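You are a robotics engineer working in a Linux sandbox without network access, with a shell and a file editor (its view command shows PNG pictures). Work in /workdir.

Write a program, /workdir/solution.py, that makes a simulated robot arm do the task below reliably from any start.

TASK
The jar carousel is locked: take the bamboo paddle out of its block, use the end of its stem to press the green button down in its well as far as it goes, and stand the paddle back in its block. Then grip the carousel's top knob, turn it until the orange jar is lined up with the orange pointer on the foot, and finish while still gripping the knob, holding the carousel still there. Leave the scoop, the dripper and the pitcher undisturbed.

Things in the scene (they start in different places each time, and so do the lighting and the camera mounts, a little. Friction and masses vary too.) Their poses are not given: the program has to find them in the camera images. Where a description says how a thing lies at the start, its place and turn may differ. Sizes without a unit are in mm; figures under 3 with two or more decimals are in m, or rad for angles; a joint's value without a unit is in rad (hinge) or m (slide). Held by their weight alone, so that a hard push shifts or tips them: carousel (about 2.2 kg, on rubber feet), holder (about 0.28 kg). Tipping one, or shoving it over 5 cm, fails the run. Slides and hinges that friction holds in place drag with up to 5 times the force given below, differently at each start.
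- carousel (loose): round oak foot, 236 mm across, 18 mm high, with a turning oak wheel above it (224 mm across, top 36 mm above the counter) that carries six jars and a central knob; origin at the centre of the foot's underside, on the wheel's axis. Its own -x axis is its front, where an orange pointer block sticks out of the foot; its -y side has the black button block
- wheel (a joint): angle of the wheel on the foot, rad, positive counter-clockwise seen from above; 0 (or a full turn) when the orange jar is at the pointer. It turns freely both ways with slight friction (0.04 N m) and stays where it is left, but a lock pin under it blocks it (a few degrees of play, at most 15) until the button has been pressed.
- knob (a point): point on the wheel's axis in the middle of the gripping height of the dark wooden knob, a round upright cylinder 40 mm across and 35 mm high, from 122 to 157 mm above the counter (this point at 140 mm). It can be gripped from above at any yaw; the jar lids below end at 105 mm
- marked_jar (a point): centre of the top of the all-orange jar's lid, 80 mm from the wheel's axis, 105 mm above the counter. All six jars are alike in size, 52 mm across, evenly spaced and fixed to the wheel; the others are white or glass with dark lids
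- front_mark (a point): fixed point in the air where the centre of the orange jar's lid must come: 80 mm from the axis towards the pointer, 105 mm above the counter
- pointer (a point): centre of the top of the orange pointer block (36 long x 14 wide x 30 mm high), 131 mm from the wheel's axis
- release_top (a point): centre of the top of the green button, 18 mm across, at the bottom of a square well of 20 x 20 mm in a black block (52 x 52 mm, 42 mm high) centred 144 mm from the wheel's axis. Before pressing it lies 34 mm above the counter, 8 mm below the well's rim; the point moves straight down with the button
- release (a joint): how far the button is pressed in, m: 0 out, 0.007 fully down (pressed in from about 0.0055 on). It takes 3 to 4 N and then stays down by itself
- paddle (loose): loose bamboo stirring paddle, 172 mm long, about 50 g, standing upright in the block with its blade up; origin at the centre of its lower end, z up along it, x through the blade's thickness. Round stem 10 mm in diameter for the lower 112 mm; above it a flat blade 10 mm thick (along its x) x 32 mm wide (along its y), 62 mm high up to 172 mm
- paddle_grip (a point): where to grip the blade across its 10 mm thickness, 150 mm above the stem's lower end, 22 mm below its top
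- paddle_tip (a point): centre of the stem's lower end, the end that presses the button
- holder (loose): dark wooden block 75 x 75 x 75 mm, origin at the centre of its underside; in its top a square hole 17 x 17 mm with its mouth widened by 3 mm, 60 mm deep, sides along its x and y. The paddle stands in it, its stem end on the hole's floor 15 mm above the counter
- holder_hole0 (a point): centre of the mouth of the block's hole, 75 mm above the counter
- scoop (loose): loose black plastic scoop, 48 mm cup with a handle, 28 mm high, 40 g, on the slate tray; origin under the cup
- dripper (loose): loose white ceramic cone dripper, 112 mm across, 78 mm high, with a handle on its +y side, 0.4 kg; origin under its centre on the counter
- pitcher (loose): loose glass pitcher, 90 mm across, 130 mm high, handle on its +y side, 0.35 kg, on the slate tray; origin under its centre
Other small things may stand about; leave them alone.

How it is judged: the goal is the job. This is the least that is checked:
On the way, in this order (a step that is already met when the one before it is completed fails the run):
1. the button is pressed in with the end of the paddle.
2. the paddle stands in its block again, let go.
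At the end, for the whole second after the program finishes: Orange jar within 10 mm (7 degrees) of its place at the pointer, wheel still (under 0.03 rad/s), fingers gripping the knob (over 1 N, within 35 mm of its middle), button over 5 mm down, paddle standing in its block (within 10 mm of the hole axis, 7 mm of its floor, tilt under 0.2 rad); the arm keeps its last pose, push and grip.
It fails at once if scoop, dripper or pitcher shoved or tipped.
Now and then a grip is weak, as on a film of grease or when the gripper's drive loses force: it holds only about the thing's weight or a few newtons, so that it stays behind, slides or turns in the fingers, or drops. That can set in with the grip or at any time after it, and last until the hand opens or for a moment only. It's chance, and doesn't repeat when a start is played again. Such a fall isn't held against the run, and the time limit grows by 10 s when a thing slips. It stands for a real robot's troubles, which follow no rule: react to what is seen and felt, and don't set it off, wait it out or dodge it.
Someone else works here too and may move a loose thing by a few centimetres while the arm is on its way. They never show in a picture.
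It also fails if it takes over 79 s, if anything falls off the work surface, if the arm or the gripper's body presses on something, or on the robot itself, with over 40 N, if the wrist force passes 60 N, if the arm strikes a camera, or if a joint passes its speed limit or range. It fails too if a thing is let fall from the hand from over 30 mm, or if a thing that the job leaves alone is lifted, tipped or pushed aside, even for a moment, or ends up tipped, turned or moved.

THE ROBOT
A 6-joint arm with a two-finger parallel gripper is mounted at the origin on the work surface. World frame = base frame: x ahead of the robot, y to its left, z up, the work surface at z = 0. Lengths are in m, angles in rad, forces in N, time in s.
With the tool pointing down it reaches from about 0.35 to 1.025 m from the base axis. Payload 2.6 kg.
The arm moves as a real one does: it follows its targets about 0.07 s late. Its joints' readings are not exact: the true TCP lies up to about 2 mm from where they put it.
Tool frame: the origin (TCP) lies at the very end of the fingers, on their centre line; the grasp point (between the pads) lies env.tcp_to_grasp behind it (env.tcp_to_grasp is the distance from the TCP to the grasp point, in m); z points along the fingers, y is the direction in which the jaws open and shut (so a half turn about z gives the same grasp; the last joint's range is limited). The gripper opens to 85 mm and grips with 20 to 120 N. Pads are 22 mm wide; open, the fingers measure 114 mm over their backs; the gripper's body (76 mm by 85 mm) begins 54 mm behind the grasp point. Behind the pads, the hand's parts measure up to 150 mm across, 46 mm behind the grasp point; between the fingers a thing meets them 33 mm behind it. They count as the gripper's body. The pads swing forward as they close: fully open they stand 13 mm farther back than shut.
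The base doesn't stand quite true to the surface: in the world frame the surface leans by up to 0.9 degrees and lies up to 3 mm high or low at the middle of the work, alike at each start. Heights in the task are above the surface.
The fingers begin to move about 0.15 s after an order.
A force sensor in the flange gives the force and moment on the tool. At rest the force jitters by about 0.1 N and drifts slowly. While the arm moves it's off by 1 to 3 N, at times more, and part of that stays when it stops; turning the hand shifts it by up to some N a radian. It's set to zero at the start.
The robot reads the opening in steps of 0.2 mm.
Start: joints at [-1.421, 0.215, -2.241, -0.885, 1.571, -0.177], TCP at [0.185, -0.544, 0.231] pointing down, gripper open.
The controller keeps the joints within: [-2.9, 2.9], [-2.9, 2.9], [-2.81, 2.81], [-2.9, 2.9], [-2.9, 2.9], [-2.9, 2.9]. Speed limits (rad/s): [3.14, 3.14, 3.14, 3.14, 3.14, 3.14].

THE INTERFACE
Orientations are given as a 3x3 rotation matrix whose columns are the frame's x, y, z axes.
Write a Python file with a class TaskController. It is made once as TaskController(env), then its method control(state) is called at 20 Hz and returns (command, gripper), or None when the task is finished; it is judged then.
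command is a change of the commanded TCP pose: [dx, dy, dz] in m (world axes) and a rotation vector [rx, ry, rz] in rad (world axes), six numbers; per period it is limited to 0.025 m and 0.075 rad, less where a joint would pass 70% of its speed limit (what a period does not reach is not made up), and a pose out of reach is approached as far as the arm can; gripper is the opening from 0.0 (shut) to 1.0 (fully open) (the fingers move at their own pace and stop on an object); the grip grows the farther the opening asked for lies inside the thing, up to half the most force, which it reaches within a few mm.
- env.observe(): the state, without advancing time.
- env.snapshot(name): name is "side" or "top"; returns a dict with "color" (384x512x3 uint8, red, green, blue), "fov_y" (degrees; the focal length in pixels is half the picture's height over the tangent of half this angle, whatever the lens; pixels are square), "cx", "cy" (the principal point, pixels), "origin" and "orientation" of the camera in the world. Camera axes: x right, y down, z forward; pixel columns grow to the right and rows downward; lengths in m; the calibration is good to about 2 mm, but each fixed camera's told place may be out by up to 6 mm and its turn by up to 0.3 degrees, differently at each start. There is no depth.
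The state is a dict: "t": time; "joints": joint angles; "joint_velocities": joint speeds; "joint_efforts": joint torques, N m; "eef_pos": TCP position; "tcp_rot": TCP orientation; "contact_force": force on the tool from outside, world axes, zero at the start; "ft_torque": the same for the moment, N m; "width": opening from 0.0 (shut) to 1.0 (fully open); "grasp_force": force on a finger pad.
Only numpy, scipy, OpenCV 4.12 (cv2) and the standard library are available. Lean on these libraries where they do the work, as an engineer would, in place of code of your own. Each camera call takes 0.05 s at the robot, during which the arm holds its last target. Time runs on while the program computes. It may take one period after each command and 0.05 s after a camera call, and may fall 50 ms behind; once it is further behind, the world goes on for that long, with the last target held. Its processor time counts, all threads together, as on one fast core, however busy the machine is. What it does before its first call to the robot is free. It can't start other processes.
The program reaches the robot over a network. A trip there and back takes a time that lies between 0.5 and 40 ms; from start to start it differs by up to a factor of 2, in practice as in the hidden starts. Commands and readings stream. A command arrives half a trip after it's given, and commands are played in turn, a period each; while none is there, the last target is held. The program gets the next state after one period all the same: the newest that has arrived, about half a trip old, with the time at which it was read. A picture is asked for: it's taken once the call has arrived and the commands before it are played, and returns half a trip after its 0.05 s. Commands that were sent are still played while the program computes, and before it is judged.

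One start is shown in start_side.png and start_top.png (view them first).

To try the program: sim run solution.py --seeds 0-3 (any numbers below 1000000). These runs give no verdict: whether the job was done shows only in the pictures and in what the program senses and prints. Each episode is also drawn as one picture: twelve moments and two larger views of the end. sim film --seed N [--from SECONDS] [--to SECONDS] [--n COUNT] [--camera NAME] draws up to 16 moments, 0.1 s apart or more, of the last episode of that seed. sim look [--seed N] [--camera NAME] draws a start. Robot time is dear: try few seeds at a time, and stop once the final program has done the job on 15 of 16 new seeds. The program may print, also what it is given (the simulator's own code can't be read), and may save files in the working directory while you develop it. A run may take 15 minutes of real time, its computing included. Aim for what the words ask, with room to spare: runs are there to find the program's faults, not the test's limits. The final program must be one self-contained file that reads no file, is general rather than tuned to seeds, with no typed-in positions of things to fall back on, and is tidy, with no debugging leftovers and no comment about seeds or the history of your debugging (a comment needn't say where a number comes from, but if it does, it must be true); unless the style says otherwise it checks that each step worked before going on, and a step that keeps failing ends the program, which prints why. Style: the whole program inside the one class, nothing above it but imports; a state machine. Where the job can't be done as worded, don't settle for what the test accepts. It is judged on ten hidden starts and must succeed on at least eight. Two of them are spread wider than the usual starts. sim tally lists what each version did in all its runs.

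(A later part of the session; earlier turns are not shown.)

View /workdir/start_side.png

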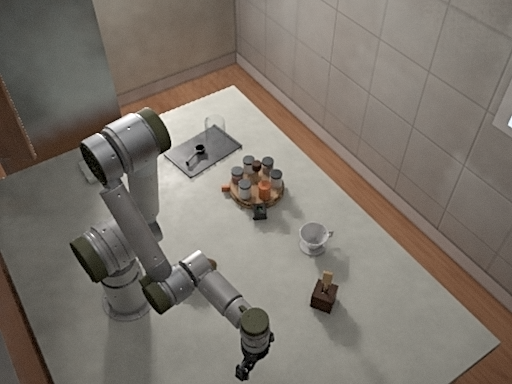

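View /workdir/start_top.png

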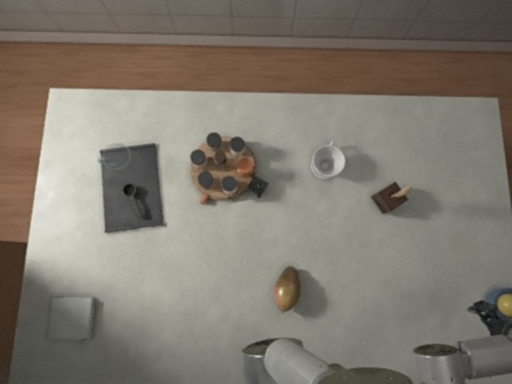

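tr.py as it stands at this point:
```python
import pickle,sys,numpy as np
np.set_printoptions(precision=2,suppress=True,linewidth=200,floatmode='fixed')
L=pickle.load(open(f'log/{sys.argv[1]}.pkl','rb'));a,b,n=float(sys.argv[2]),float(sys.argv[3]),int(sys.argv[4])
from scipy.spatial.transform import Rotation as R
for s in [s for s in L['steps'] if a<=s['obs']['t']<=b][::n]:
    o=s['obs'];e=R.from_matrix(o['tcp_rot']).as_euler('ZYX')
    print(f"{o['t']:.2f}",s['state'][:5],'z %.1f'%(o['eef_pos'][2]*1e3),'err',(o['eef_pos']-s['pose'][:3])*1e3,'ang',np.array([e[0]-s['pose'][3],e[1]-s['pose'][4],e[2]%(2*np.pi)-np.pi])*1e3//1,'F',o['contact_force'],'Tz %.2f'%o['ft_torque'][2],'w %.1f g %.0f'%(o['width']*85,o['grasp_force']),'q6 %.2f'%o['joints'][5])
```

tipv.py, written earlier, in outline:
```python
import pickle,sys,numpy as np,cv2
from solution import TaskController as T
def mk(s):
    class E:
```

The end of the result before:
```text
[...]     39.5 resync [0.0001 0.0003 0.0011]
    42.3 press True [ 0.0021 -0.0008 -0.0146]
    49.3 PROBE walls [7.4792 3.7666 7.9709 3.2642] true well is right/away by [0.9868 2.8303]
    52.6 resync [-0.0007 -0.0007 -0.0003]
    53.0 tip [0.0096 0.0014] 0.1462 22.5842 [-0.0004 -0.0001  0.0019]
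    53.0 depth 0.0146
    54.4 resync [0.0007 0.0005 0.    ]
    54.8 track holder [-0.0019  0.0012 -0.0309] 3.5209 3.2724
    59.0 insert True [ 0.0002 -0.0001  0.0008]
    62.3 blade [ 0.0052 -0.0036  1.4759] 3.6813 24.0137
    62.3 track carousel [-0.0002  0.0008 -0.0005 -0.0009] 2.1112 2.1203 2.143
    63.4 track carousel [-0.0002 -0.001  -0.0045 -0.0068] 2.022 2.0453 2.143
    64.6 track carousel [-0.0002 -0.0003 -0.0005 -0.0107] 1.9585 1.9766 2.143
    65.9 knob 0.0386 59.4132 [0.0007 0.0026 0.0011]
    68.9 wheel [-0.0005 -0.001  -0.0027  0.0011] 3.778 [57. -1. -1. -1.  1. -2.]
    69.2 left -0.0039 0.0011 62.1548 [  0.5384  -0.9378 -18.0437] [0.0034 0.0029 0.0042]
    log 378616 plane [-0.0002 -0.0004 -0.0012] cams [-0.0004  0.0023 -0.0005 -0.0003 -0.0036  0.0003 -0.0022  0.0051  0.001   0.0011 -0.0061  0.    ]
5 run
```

```bash
cd /workdir; python tr.py 352055 41.6 45.5 2 | cut -c1-150; cat > blk.py <<'E'
from tipv import *
rows=[]
for key in ['379305','339652','372027','352055']:
    L=pickle.load(open(f'log/{key}.pkl','rb'))['shots']
    s=dict(L[1]);s['x']=L[2]['x'];c,v=mk(s);w=L[2]['wheel']
    def pts(E,pose):
        P=c.placed(E[:,0],pose);R=cv2.Rodrigues(np.array([0,0,pose[2]]))[0]
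        vis=(np.einsum('nfi,ni->nf',E[:,2:]@R.T,v.origin-P)>0).any(1);return P[vis]
    p=c.x[c.CAROUSEL]
    M=np.vstack([pts(c.box_edges([0,-.144,.021],[.052,.052,.042],.008),p),pts(c.lid_edges,[p[0],p[1],w]),pts(c.rim_edges([0,0,.036],.112,60,1),p),pts(c.rim_edges([0,0,0],.118,60,-1),p)])
    u=c.project(v,c.carousel_point([0,-.03,.05])).round().astype(int);h=42
    im=cv2.resize(s['shot']['color'][u[1]-h:u[1]+h,u[0]-h:u[0]+h,::-1],(756,756),interpolation=cv2.INTER_CUBIC)
    for q in c.project(v,M): cv2.circle(im,tuple(((q-u+h+.5)*9-.5).round().astype(int)),1,(0,255,255),-1)
    rows.append(im)
cv2.imwrite('pics/z.png',np.vstack([np.hstack(rows[:2]),np.hstack(rows[2:])]))
E
python blk.py
```

View /workdir/pics/z.png

```text
41.62 grip_ z 121.8 err [0.33 0.11 0.15] ang [-1.00 -1.00  0.00] F [-0.38  2.24 -0.76] Tz 0.00 w 54.7 g 0 q6 0.61
41.73 grip_ z 121.8 err [0.34 0.11 0.16] ang [-1.00 -1.00  0.00] F [ 0.04  2.09 -0.68] Tz -0.01 w 52.2 g 0 q6 0.61
41.83 grip_ z 121.8 err [0.35 0.11 0.17] ang [-1.00 -1.00  0.00] F [-0.36  2.12 -0.50] Tz -0.02 w 48.2 g 0 q6 0.61
41.92 grip_ z 121.8 err [0.32 0.11 0.14] ang [-1.00 -1.00  0.00] F [-0.44  2.06 -0.62] Tz -0.00 w 44.3 g 0 q6 0.61
42.02 grip_ z 122.2 err [0.73 0.85 0.56] ang [0.00 0.00 2.00] F [ 4.85  6.83 -1.58] Tz -0.02 w 40.3 g 3 q6 0.61
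42.12 grip_ z 122.5 err [0.60 0.51 0.71] ang [ 0.00 -1.00  3.00] F [2.37 8.04 4.44] Tz -0.10 w 38.6 g 60 q6 0.61
42.23 grip_ z 122.5 err [0.50 0.07 0.34] ang [ 0.00 -1.00  3.00] F [2.54 8.35 4.61] Tz -0.10 w 38.6 g 60 q6 0.61
42.33 grip_ z 122.5 err [ 0.43 -0.34  0.01] ang [ 0.00 -1.00  3.00] F [1.69 8.41 4.84] Tz -0.09 w 38.6 g 60 q6 0.61
42.42 grip_ z 122.5 err [ 0.35 -0.76 -0.32] ang [ 0.00 -1.00  3.00] F [1.98 8.05 4.56] Tz -0.09 w 38.6 g 60 q6 0.61
42.52 turn z 122.5 err [ 0.35 -1.05 -0.54] ang [17.00 -1.00  3.00] F [2.11 8.16 4.42] Tz -0.09 w 38.6 g 60 q6 0.61
42.62 turn z 122.5 err [ 0.35 -1.34 -0.76] ang [48.00 -1.00  3.00] F [2.21 7.88 4.49] Tz 0.15 w 38.6 g 60 q6 0.62
42.73 turn z 122.5 err [ 0.35 -1.63 -0.97] ang [77.00 -1.00  3.00] F [2.48 7.75 4.75] Tz 0.17 w 38.6 g 60 q6 0.65
42.83 turn z 122.5 err [ 0.33 -1.83 -1.11] ang [101.00  -1.00   2.00] F [3.06 6.34 4.23] Tz 0.18 w 38.6 g 60 q6 0.70
42.92 turn z 122.5 err [ 0.24 -1.98 -1.25] ang [106.00  -1.00   2.00] F [3.61 5.39 3.55] Tz 0.15 w 38.6 g 60 q6 0.78
43.02 turn z 122.5 err [ 0.11 -2.10 -1.47] ang [106.00  -1.00   2.00] F [4.10 4.69 4.26] Tz 0.16 w 38.6 g 60 q6 0.86
43.12 turn z 122.5 err [-0.07 -2.19 -1.67] ang [106.00  -1.00   2.00] F [5.28 3.98 4.60] Tz 0.14 w 38.6 g 60 q6 0.94
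43.23 turn z 122.5 err [-0.29 -2.22 -1.94] ang [106.00  -1.00   1.00] F [5.58 3.22 5.20] Tz 0.16 w 38.6 g 60 q6 1.01
43.33 turn z 122.5 err [-0.86 -2.28 -1.95] ang [106.00   0.00   1.00] F [8.95 3.29 1.90] Tz 0.14 w 38.6 g 60 q6 1.09
43.42 turn z 122.5 err [-1.11 -2.31 -2.00] ang [106.00   0.00   0.00] F [5.61 2.95 2.88] Tz 0.16 w 38.6 g 60 q6 1.17
43.52 turn z 122.5 err [-1.09 -2.32 -2.20] ang [106.00   0.00   0.00] F [2.03 2.14 4.61] Tz 0.15 w 38.6 g 60 q6 1.25
43.62 turn z 122.5 err [-1.07 -2.35 -2.53] ang [106.00   0.00  -1.00] F [1.93 2.33 6.46] Tz 0.16 w 38.6 g 60 q6 1.33
43.73 turn z 122.5 err [-1.18 -2.38 -2.69] ang [105.00   1.00  -1.00] F [4.01 2.18 2.37] Tz 0.15 w 38.6 g 60 q6 1.41
43.83 turn z 122.6 err [-1.54 -2.42 -2.66] ang [105.00   1.00  -2.00] F [ 6.16  1.88 -0.57] Tz 0.14 w 38.6 g 60 q6 1.49
43.92 turn z 122.6 err [-1.68 -2.45 -2.67] ang [105.00   0.00  -2.00] F [3.36 1.30 0.47] Tz 0.15 w 38.6 g 60 q6 1.56
44.02 turn z 122.5 err [-1.69 -2.45 -2.68] ang [105.00   0.00  -2.00] F [ 1.50 -0.14  2.05] Tz 0.14 w 38.6 g 60 q6 1.64
44.12 turn z 122.5 err [-1.69 -2.45 -2.70] ang [105.00  -1.00  -3.00] F [ 0.70 -0.71  2.03] Tz 0.16 w 38.6 g 60 q6 1.72
44.23 turn z 122.6 err [-1.67 -2.47 -2.69] ang [105.00  -1.00  -3.00] F [ 0.69 -1.11  2.00] Tz 0.12 w 38.6 g 60 q6 1.80
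44.33 turn z 122.6 err [-1.68 -2.47 -2.70] ang [106.00  -1.00  -2.00] F [ 1.04 -0.69  1.17] Tz 0.13 w 38.6 g 60 q6 1.88
44.42 turn z 122.5 err [-1.70 -2.49 -2.70] ang [100.00  -1.00  -2.00] F [ 0.60 -0.95  2.03] Tz 0.12 w 38.6 g 60 q6 1.96
44.52 turn z 122.6 err [-1.70 -2.50 -2.70] ang [75.00 -1.00 -2.00] F [ 0.57 -1.57  1.56] Tz 0.11 w 38.6 g 60 q6 2.03
44.62 turn z 122.6 err [-1.70 -2.51 -2.70] ang [46.00 -2.00 -2.00] F [ 0.29 -0.70  1.13] Tz 0.10 w 38.6 g 60 q6 2.09
44.73 turn z 122.6 err [-1.71 -2.52 -2.70] ang [15.00 -2.00 -2.00] F [ 0.31 -1.07  1.53] Tz 0.08 w 38.6 g 60 q6 2.13
44.83 turn z 122.6 err [-1.72 -2.51 -2.75] ang [ 1.00 -4.00 -3.00] F [-1.47 -2.80  0.63] Tz 0.09 w 38.6 g 60 q6 2.14
44.92 turn z 122.6 err [-1.82 -2.51 -2.56] ang [-1.00 -6.00 -3.00] F [ 1.28 -5.04 -6.23] Tz 0.10 w 38.6 g 61 q6 2.14
45.02 turn z 122.6 err [-1.99 -2.29 -2.54] ang [-2.00 -7.00 -4.00] F [-0.11 -6.65 -9.45] Tz 0.07 w 38.6 g 61 q6 2.15
45.12 turn z 122.7 err [-2.20 -1.62 -2.52] ang [-2.00 -7.00 -4.00] F [ -1.88  -6.54 -12.18] Tz -0.03 w 38.6 g 61 q6 2.15
45.23 turn z 122.7 err [-2.32 -0.78 -2.46] ang [-1.00 -7.00 -5.00] F [ -2.34  -5.59 -15.12] Tz -0.12 w 38.4 g 62 q6 2.15
```

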